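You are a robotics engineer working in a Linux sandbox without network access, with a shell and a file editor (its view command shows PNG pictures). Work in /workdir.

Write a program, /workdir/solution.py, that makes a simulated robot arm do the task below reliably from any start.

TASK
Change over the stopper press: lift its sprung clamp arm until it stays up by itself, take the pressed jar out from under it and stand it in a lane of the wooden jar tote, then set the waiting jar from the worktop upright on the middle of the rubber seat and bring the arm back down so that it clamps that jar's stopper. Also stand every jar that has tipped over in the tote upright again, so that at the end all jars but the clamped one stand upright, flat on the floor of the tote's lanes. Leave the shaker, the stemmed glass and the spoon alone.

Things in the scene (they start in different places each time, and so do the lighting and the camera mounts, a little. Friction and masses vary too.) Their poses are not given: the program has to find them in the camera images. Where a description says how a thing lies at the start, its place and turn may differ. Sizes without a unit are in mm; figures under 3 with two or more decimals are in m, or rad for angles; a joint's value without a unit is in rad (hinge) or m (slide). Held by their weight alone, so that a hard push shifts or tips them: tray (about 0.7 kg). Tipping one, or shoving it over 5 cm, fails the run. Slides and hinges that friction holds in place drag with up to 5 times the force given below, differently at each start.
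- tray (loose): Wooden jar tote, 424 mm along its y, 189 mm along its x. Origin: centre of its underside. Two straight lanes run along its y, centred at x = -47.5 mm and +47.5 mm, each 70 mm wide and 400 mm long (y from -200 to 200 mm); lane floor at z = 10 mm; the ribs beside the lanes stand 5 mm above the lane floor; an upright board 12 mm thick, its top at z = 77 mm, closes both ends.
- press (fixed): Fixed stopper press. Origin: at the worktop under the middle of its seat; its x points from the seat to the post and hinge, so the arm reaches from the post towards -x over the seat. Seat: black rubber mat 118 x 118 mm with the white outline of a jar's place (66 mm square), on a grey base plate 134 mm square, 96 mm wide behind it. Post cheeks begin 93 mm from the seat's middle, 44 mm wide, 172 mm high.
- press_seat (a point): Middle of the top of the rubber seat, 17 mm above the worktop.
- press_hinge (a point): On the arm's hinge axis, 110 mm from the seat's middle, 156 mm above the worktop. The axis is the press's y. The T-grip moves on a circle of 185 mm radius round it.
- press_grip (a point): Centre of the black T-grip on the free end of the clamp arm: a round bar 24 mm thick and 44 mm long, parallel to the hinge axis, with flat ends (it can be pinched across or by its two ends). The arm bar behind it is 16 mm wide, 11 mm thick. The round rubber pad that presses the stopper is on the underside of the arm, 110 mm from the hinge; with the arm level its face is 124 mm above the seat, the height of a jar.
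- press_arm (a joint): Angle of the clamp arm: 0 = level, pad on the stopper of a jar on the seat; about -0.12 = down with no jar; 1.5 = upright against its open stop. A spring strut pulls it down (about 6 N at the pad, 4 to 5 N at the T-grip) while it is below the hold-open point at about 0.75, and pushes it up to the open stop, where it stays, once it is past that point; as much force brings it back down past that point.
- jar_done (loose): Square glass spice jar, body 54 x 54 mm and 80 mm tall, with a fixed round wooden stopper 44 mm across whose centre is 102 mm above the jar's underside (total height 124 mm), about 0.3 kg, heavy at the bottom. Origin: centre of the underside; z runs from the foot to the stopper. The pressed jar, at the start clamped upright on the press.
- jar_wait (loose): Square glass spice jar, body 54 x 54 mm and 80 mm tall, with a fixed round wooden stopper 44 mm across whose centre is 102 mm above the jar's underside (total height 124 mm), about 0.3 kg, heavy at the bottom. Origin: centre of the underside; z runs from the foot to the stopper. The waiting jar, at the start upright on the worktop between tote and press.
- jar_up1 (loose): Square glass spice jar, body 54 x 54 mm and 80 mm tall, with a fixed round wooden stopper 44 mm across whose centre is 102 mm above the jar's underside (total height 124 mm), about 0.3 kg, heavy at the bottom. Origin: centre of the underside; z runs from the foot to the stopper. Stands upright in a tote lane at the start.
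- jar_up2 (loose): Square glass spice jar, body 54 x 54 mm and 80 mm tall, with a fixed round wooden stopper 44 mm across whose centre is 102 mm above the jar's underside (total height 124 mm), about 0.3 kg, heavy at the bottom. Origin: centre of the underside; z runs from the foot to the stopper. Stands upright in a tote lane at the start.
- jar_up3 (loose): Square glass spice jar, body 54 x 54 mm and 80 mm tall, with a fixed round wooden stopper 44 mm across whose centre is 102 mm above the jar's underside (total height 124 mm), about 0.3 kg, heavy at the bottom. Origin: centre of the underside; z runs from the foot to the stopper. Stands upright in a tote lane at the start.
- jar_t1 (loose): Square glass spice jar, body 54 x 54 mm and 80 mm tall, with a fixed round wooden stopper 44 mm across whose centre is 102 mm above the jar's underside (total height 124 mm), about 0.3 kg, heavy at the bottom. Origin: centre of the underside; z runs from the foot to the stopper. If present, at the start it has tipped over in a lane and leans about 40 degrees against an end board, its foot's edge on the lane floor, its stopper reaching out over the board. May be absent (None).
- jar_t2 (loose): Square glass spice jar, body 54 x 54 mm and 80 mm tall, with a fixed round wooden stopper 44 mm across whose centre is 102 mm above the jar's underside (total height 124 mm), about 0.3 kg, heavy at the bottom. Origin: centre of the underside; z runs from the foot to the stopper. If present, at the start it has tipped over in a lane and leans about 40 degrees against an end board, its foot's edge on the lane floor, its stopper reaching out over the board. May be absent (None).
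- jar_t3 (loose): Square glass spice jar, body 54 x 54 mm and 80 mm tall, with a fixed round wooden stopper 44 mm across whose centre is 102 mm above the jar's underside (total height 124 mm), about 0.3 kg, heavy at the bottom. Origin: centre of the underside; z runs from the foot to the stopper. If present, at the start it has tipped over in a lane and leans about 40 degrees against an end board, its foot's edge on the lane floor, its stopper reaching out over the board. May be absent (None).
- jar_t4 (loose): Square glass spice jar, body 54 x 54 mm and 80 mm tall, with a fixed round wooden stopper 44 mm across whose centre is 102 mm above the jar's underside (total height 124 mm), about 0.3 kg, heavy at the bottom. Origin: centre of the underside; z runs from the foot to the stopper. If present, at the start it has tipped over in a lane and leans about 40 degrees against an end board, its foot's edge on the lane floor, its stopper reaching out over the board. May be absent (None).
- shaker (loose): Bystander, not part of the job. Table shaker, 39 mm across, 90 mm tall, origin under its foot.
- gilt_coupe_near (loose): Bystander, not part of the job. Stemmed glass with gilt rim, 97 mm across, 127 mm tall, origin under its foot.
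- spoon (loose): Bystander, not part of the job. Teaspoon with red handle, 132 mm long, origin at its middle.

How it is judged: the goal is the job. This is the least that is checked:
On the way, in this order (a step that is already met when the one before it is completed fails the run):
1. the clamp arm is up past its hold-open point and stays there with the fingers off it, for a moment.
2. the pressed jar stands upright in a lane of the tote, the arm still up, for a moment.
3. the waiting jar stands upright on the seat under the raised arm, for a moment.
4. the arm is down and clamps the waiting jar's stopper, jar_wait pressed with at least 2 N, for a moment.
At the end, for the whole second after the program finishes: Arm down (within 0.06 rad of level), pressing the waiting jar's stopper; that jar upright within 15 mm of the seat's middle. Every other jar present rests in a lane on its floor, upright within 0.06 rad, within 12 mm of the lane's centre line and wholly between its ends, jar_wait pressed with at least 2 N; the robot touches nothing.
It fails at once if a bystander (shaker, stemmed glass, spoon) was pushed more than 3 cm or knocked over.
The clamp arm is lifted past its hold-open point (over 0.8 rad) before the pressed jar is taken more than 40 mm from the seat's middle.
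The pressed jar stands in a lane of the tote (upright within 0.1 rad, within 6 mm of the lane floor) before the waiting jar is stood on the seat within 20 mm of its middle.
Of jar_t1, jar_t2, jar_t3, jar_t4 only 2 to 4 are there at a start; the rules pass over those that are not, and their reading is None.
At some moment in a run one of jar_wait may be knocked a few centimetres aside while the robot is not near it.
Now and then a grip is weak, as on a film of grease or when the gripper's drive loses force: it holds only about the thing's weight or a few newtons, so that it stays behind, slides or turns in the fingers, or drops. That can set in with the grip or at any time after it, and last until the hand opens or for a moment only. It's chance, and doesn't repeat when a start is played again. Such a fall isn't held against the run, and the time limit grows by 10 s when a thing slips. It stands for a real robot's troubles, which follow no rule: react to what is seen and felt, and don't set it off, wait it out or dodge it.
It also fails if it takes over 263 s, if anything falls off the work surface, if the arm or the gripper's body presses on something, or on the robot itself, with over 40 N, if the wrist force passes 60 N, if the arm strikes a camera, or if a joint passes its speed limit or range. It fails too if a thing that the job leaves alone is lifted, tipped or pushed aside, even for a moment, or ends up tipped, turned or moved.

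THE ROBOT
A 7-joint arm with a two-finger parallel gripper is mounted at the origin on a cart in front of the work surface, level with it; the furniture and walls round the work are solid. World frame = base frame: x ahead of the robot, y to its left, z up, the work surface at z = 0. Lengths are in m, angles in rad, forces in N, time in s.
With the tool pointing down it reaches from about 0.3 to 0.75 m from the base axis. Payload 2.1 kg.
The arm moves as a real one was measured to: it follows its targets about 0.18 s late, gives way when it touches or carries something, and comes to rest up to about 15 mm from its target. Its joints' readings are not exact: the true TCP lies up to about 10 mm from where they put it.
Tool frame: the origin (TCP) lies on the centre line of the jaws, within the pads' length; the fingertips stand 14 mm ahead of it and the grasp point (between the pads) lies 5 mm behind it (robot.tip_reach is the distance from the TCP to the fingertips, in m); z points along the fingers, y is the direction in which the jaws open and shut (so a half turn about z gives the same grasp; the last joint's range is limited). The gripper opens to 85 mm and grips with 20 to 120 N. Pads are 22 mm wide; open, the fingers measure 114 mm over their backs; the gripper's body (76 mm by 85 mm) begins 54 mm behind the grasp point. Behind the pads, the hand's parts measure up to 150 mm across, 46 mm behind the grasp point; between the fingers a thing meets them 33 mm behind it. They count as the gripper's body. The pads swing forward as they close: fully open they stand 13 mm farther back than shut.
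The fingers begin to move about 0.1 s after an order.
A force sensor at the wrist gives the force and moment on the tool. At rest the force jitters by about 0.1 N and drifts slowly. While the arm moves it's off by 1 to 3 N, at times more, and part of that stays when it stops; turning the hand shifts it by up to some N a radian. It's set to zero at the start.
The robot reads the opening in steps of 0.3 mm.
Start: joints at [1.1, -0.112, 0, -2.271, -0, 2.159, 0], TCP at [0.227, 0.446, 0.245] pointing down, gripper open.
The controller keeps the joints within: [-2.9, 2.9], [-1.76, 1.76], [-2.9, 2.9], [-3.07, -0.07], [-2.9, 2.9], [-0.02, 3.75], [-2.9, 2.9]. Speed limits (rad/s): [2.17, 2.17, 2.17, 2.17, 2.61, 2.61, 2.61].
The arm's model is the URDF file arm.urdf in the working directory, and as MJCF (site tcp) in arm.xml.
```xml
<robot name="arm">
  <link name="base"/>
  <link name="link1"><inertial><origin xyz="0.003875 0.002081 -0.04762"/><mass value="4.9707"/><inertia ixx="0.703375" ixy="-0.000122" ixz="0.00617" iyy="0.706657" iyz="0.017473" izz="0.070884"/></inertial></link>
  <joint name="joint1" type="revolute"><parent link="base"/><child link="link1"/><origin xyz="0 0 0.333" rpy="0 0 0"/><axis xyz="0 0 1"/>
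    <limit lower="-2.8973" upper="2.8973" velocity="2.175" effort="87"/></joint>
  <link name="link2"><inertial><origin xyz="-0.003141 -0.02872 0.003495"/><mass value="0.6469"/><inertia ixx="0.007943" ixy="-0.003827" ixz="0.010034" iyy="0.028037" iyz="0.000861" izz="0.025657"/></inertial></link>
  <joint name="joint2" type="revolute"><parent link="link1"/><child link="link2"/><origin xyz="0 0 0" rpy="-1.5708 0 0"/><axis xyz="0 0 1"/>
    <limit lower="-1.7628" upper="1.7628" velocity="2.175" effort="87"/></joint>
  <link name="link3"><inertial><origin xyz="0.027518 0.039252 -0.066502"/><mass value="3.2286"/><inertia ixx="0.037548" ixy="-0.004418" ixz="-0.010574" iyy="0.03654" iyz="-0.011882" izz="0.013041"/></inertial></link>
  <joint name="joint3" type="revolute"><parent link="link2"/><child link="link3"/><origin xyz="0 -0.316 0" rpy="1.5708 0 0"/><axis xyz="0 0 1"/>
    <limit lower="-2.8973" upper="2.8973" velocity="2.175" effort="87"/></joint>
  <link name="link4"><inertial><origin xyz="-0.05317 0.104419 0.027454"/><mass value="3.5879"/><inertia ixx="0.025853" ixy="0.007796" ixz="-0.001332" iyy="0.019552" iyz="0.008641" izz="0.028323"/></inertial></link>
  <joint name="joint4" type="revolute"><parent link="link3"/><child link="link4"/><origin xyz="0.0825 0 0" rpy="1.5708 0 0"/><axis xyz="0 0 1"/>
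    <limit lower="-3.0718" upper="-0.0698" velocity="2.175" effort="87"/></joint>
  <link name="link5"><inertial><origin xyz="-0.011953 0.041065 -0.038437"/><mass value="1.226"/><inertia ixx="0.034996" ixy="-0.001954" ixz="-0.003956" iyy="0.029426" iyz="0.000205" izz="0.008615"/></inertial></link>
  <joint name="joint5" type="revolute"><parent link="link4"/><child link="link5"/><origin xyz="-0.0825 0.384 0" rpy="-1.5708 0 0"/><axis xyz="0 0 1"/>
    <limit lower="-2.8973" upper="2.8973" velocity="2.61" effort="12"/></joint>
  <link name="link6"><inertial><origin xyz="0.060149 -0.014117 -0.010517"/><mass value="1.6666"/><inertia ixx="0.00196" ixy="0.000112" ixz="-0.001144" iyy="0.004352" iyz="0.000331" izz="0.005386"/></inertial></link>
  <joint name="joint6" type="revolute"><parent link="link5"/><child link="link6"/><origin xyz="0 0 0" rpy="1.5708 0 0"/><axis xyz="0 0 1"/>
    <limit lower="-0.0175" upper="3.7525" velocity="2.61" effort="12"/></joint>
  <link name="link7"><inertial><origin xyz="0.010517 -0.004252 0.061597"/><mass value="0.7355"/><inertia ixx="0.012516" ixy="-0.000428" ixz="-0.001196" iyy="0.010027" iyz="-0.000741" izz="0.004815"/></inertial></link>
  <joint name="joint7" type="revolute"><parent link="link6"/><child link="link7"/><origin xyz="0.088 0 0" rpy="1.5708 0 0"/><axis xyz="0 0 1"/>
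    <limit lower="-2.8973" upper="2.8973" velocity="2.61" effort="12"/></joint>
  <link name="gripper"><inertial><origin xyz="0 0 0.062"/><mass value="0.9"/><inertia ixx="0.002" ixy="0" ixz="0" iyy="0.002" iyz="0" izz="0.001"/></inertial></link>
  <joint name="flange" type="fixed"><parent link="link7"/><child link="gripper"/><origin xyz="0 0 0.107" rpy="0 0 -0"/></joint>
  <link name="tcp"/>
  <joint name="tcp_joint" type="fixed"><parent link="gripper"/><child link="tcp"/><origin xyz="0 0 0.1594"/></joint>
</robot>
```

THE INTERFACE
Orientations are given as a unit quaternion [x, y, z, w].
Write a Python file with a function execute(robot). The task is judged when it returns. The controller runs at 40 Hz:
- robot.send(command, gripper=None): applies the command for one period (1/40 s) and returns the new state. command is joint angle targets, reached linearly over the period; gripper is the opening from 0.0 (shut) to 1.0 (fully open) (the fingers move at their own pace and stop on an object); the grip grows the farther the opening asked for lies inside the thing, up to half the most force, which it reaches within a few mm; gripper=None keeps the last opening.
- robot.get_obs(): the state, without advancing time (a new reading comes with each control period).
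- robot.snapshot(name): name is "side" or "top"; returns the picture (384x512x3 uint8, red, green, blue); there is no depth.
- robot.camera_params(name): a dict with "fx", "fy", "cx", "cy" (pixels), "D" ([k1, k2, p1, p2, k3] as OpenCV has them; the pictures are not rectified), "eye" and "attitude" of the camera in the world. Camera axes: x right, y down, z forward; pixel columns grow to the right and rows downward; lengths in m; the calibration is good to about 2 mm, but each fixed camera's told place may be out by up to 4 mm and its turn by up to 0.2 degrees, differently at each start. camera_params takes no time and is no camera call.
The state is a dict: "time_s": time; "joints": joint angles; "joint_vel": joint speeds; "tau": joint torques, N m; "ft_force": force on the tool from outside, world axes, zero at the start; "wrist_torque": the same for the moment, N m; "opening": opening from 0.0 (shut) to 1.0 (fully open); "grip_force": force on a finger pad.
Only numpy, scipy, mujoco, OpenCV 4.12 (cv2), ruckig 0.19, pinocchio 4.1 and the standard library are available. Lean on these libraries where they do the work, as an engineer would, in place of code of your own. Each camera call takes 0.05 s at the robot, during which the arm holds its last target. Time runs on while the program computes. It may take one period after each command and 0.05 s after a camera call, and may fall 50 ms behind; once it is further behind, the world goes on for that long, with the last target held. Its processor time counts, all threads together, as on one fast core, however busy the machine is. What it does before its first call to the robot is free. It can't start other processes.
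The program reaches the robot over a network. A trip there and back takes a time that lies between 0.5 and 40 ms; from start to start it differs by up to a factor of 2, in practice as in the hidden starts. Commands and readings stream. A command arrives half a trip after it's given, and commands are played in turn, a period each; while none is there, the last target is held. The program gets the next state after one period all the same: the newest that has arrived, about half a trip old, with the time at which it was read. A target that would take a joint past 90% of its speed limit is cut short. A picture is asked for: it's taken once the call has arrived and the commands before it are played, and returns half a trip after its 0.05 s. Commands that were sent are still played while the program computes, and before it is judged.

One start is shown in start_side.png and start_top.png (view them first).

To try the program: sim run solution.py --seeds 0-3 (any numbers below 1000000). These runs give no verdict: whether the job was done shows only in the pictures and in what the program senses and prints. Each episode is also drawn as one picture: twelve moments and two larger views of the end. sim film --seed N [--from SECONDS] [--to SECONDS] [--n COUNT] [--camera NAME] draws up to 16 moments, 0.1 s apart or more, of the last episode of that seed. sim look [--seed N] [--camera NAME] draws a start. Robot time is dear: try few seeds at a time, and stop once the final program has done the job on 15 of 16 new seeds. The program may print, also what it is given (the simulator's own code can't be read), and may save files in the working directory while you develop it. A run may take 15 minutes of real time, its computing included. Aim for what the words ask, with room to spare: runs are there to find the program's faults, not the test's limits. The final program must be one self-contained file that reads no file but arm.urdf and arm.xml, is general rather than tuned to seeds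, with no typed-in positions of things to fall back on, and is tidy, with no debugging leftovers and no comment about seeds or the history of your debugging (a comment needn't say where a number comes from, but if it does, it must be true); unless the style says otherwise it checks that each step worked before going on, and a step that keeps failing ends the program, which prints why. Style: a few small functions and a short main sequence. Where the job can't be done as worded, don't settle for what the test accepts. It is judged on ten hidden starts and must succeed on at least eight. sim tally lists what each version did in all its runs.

View /workdir/start_side.png

View /workdir/start_top.png

```bash
cd /workdir; ls -la; cat arm.xml; sim --help; nproc; python -V
```

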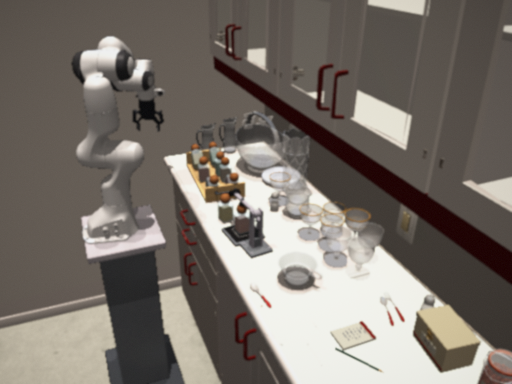

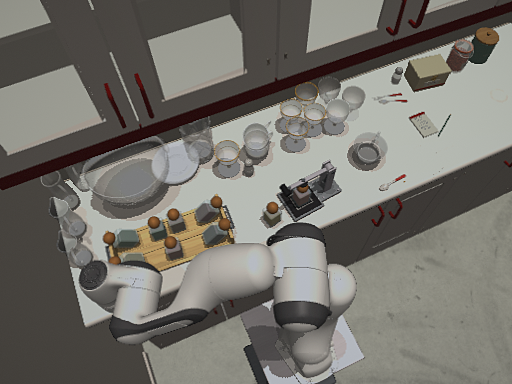

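```text
total 540
drwxr-xr-x  3 agent agent   4096 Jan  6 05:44 .
drwxr-xr-x 23 root  root    4096 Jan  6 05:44 ..
-rw-r--r--  1 agent agent   3563 Jan  1  1970 arm.urdf
-rw-r--r--  1 agent agent   2535 Jan  1  1970 arm.xml
drwxr-xr-x  2 agent agent   4096 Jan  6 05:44 pics
-rw-r--r--  1 agent agent 252513 Jan  1  1970 start_side.png
-rw-r--r--  1 agent agent 274864 Jan  1  1970 start_top.png
<mujoco model="arm">
  <compiler angle="radian" eulerseq="XYZ"/>
  <worldbody>
    <body name="link1" pos="0 0 0.333" euler="0 0 0">
      <joint name="joint1" axis="0 0 1" range="-2.8973 2.8973" armature="0.0347"/>
      <inertial pos="0.003875 0.002081 -0.04762" mass="4.9707" fullinertia="0.703375 0.706657 0.070884 -0.000122 0.00617 0.017473"/>
      <body name="link2" pos="0 0 0" euler="-1.5708 0 0">
        <joint name="joint2" axis="0 0 1" range="-1.7628 1.7628" armature="0.0878"/>
        <inertial pos="-0.003141 -0.02872 0.003495" mass="0.6469" fullinertia="0.007943 0.028037 0.025657 -0.003827 0.010034 0.000861"/>
        <body name="link3" pos="0 -0.316 0" euler="1.5708 0 0">
          <joint name="joint3" axis="0 0 1" range="-2.8973 2.8973" armature="0.0958"/>
          <inertial pos="0.027518 0.039252 -0.066502" mass="3.2286" fullinertia="0.037548 0.03654 0.013041 -0.004418 -0.010574 -0.011882"/>
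          <body name="link4" pos="0.0825 0 0" euler="1.5708 0 0">
            <joint name="joint4" axis="0 0 1" range="-3.0718 -0.0698" armature="0.032"/>
            <inertial pos="-0.05317 0.104419 0.027454" mass="3.5879" fullinertia="0.025853 0.019552 0.028323 0.007796 -0.001332 0.008641"/>
            <body name="link5" pos="-0.0825 0.384 0" euler="-1.5708 0 0">
              <joint name="joint5" axis="0 0 1" range="-2.8973 2.8973" armature="0.0621"/>
              <inertial pos="-0.011953 0.041065 -0.038437" mass="1.226" fullinertia="0.034996 0.029426 0.008615 -0.001954 -0.003956 0.000205"/>
              <body name="link6" pos="0 0 0" euler="1.5708 0 0">
                <joint name="joint6" axis="0 0 1" range="-0.0175 3.7525" armature="0.0664"/>
                <inertial pos="0.060149 -0.014117 -0.010517" mass="1.6666" fullinertia="0.00196 0.004352 0.005386 0.000112 -0.001144 0.000331"/>
                <body name="link7" pos="0.088 0 0" euler="1.5708 0 0">
                  <joint name="joint7" axis="0 0 1" range="-2.8973 2.8973" armature="0.021"/>
                  <inertial pos="0.010517 -0.004252 0.061597" mass="0.7355" fullinertia="0.012516 0.010027 0.004815 -0.000428 -0.001196 -0.000741"/>
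                  <body name="gripper" pos="0 0 0.107" euler="0 0 -0">
                    <inertial pos="0 0 0.062" mass="0.9" diaginertia="0.002 0.002 0.001"/>
                    <site name="tcp" pos="0 0 0.1594"/>
                  </body>
                </body>
              </body>
            </body>
          </body>
        </body>
      </body>
    </body>
  </worldbody>
</mujoco>usage: sim [-h] {run,look,film,tally} ...

positional arguments:
  {run,look,film,tally}

options:
  -h, --help            show this help message and exit
4
Python 3.13.15
```

```bash
cd /workdir; sim run --help; sim look --help; sim film --help; ls pics; python -c "
import cv2
a=cv2.imread('start_top.png');b=cv2.imread('start_side.png');print(a.shape)
cv2.imwrite('/tmp/a.png',cv2.resize(a[120:300,80:380],None,fx=5,fy=5,interpolation=cv2.INTER_CUBIC))
cv2.imwrite('/tmp/b.png',cv2.resize(b[120:280,160:340],None,fx=6,fy=6,interpolation=cv2.INTER_CUBIC))"; pip list 2>/dev/null
```

View /tmp/a.png

View /tmp/b.png

```text
usage: sim run [-h] [--seeds SEEDS] [--film] program

positional arguments:
  program

options:
  -h, --help     show this help message and exit
  --seeds SEEDS
  --film
usage: sim look [-h] [--seed SEED] [--camera CAMERA]

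options:
  -h, --help       show this help message and exit
  --seed SEED
  --camera CAMERA
usage: sim film [-h] [--seed SEED] [--from START] [--to STOP] [--n N]
                [--camera CAMERA]

options:
  -h, --help       show this help message and exit
  --seed SEED
  --from START
  --to STOP
  --n N
  --camera CAMERA
(384, 512, 3)
```

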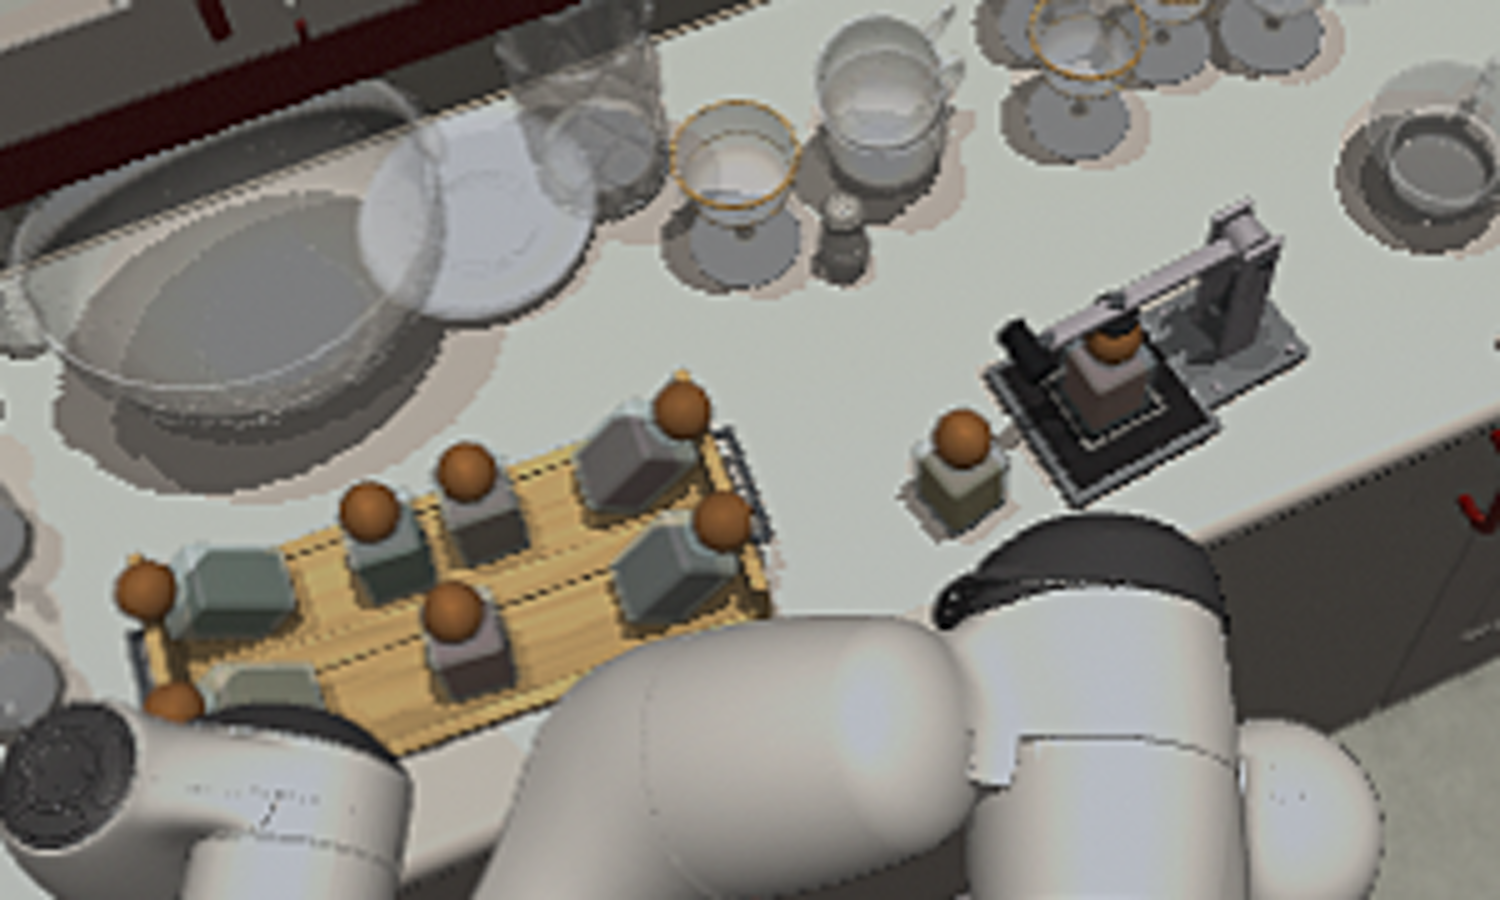

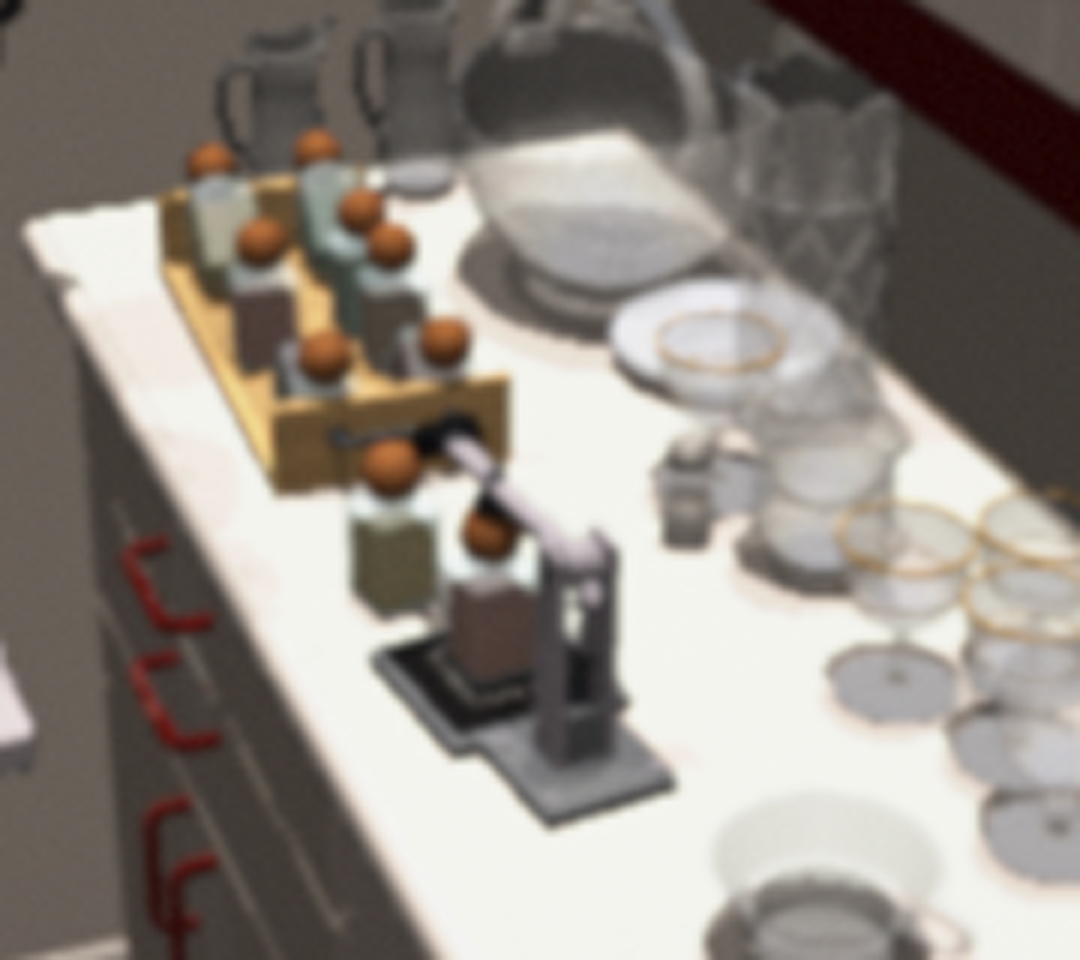

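```bash
cd /workdir; for s in 0 1 2 3 4 5; do sim look --seed $s; done; sim look --seed 0 --camera foo; ls pics
```

```text
picture: /workdir/pics/look_1.png
picture: /workdir/pics/look_2.png
picture: /workdir/pics/look_3.png
picture: /workdir/pics/look_4.png
picture: /workdir/pics/look_5.png
picture: /workdir/pics/look_6.png
look_1.png
look_2.png
look_3.png
look_4.png
look_5.png
look_6.png
refused: cameras: side, top
```

```bash
cd /workdir; python -c "
import cv2,numpy as np
ims=[cv2.imread(f'pics/look_{i}.png') for i in range(1,7)];print(ims[0].shape)
cv2.imwrite('/tmp/a.png',np.vstack([np.hstack(ims[i:i+2]) for i in (0,2,4)]))"
```

View /tmp/a.png

```text
(384, 512, 3)
```

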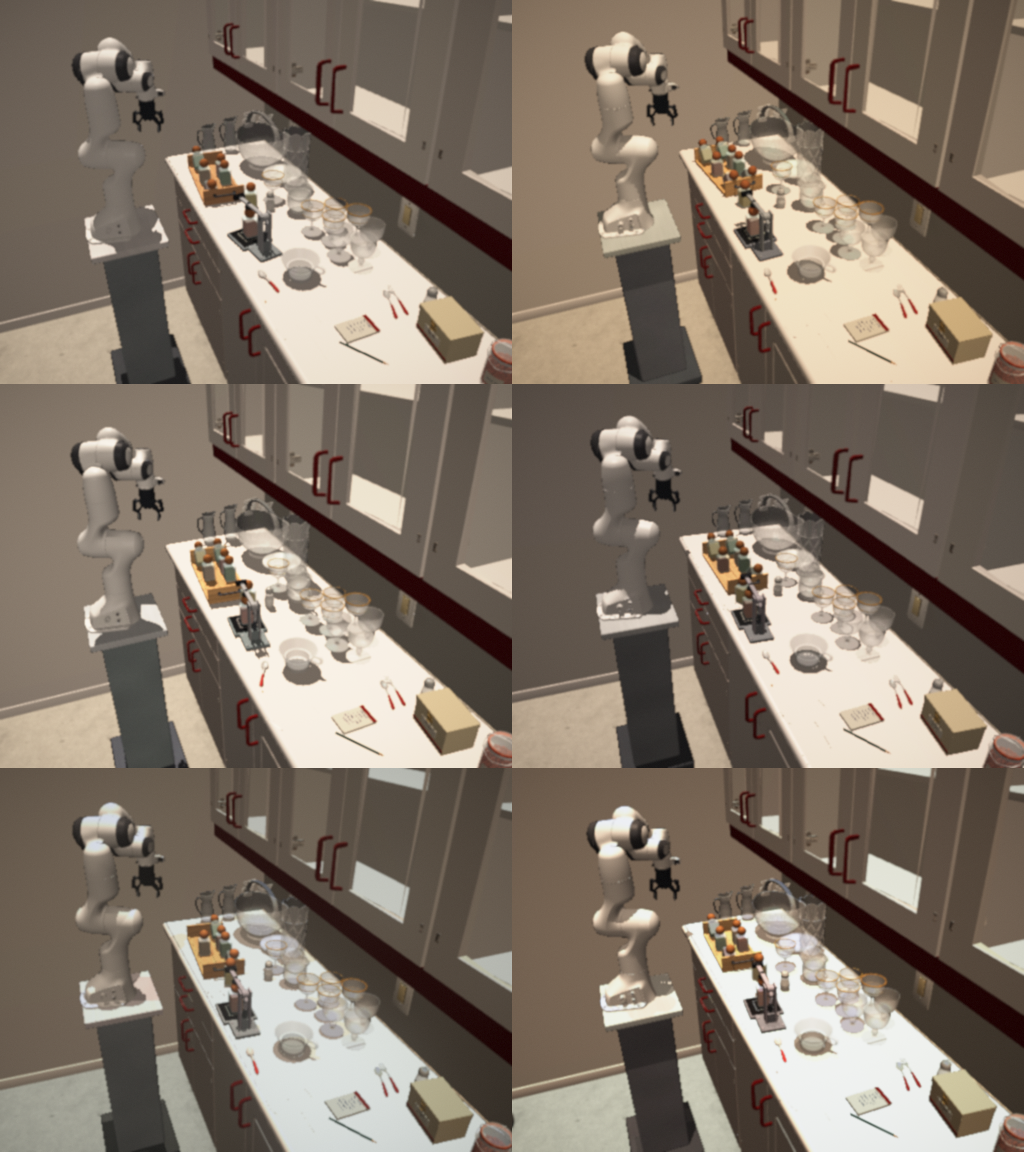

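```bash
cd /workdir; mkdir -p dev data; cat > dev/cap0.py <<'E'
import numpy as np, cv2
def execute(robot):
    for c in ('side','top'): print(c, robot.camera_params(c))
    print(robot.get_obs(), robot.tip_reach, [a for a in dir(robot) if a[0]!='_'])
E
sim run dev/cap0.py --seeds 0; for s in 0 1 2 3 4 5; do sim look --seed $s --camera top; done;  python -c "
import cv2,numpy as np
ims=[cv2.resize(cv2.imread(f'pics/look_{i}.png')[110:310,60:400],None,fx=2.5,fy=2.5,interpolation=cv2.INTER_CUBIC) for i in range(7,13)];print(ims[0].shape)
cv2.imwrite('/tmp/a.png',np.vstack([np.hstack(ims[i:i+2]) for i in (0,2,4)]))"
```

View /tmp/a.png

```text
seed 0: ran (1.3 s)
  peaks (forces smoothed over 0.04 s; joint_speed as a share of its limit): {'wrist_N': 0.03, 'joint_speed': 0.0}
  printed:
    side {'fx': 464.1274090255155, 'fy': 464.1274090255155, 'cx': 250.3414220338489, 'cy': 190.3891043369667, 'D': array([-0.06132588,  0.        ,  0.        ,  0.        ,  0.        ]), 'eye': array([-0.10843843, -1.69767086,  1.02254965]), 'attitude': array([ 0.83967156, -0.16958311,  0.09096766, -0.50785641])}
    top {'fx': 440.48429532799, 'fy': 440.48429532799, 'cx': 259.75545550031734, 'cy': 184.55584935689515, 'D': array([-0.04806248,  0.        ,  0.        ,  0.        ,  0.        ]), 'eye': array([-0.17059414,  0.22827214,  1.51735865]), 'attitude': array([-0.53293239,  0.80866495, -0.20887067,  0.13570962])}
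    {'time_s': 0.0, 'joints': array([ 1.09998995e+00, -1.08548681e-01,  1.88391755e-05, -2.27069666e+00,
           -3.75242994e-07,  2.15916449e+00,  1.85178237e-05]), 'joint_vel': array([-0.00152179, -0.00073344, -0.00098081,  0.00050991,  0.00116819,
            0.00202984,  0.0001124 ]), 'tau': array([-8.30114277e-03, -2.66703524e+01, -1.05377272e-01,  2.26657407e+01,
            5.81357687e-01,  2.51205144e+00, -1.54992817e-04]), 'ft_force': array([0., 0., 0.]), 'wrist_torque': array([-0.00390947, -0.00252879, -0.00588047]), 'grip_force': 0.0, 'opening': 0.9999765807962527} 0.014 ['PlanningError', 'camera_params', 'get_obs', 'send', 'snapshot', 'tip_reach']
1 run
picture: /workdir/pics/look_8.png
picture: /workdir/pics/look_9.png
picture: /workdir/pics/look_10.png
picture: /workdir/pics/look_11.png
picture: /workdir/pics/look_12.png
picture: /workdir/pics/look_13.png
[ WARN:0@0.019] global loadsave.cpp:275 findDecoder imread_('pics/look_7.png'): can't open/read file: check file path/integrity
Traceback (most recent call last):
  File "<string>", line 3, in <module>
    ims=[cv2.resize(cv2.imread(f'pics/look_{i}.png')[110:310,60:400],None,fx=2.5,fy=2.5,interpolation=cv2.INTER_CUBIC) for i in range(7,13)];print(ims[0].shape)
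                    ~~~~~~~~~~~~~~~~~~~~~~~~~~~~~~~~^^^^^^^^^^^^^^^^
TypeError: 'NoneType' object is not subscriptable
```

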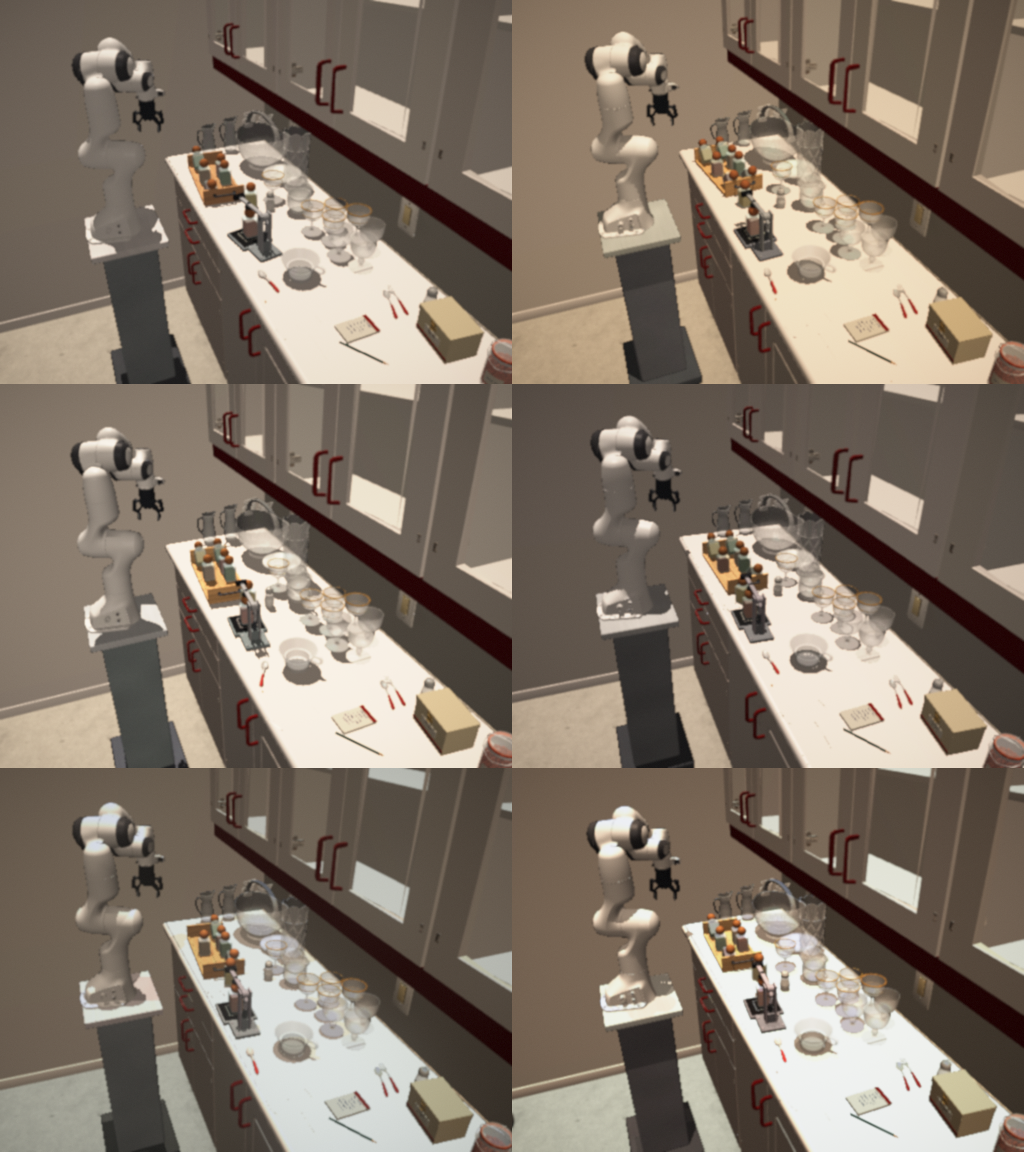

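```bash
cd /workdir; python -c "
import cv2,numpy as np
ims=[cv2.resize(cv2.imread(f'pics/look_{i}.png')[110:310,60:400],None,fx=2.5,fy=2.5,interpolation=cv2.INTER_CUBIC) for i in range(8,14)];print(ims[0].shape)
cv2.imwrite('/tmp/a.png',np.vstack([np.hstack(ims[i:i+2]) for i in (0,2,4)]))"
```

View /tmp/a.png

```text
(500, 850, 3)
```

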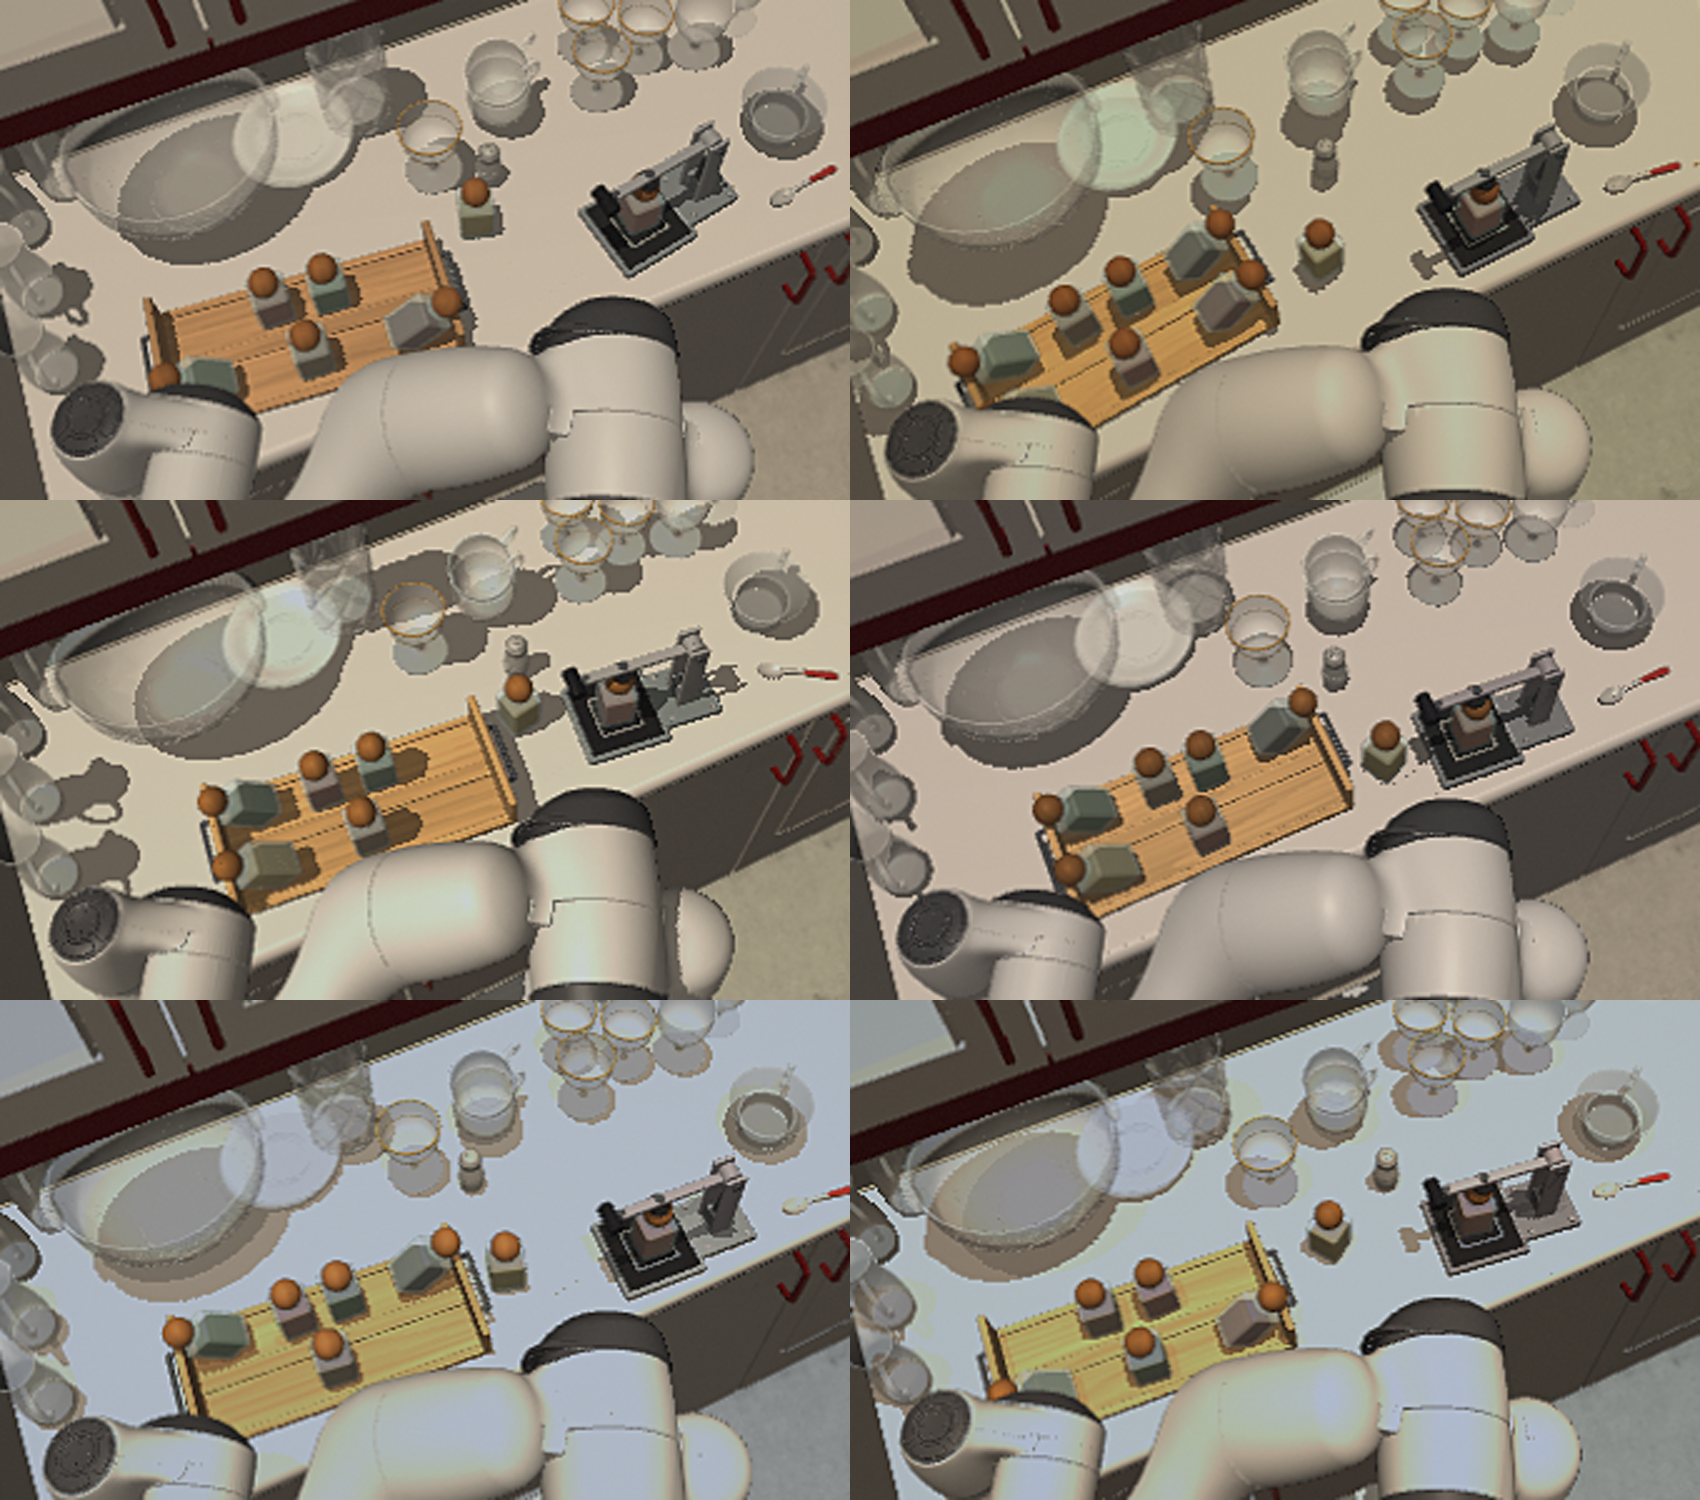

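```bash
cd /workdir; cat > /tmp/r.py <<'E'
import cv2,numpy as np
from scipy.spatial.transform import Rotation as Ro
K=np.array([[440.484,0,259.755],[0,440.484,184.556],[0,0,1]]);D=np.array([-0.04806,0,0,0,0]);eye=np.array([-0.17059414,0.22827214,1.51735865]);R=Ro.from_quat([-0.53293239,0.80866495,-0.20887067,0.13570962]).as_matrix()
im=cv2.imread('pics/look_8.png')
X,Y=np.meshgrid(np.arange(1.0,0.1,-.001),np.arange(.9,-.6,-.001),indexing='ij')
P=(np.stack([X,Y,0*X],-1).reshape(-1,3)-eye)@R
uv=cv2.projectPoints(P,np.zeros(3),np.zeros(3),K,D)[0].reshape(*X.shape,2).astype('f4')
o=cv2.remap(im,uv,None,cv2.INTER_CUBIC)
for x in np.arange(.2,1,.1): cv2.line(o,(0,int((1-x)*1000)),(1500,int((1-x)*1000)),(255,0,0));cv2.putText(o,f'{x:.1f}',(0,int((1-x)*1000)),0,.6,(0,255,255))
for y in np.arange(-.5,.9,.1): cv2.line(o,(int((.9-y)*1000),0),(int((.9-y)*1000),900),(255,0,0));cv2.putText(o,f'{y:.1f}',(int((.9-y)*1000),20),0,.6,(0,255,255))
cv2.imwrite('/tmp/a.png',o)
E
python /tmp/r.py
```

View /tmp/a.png

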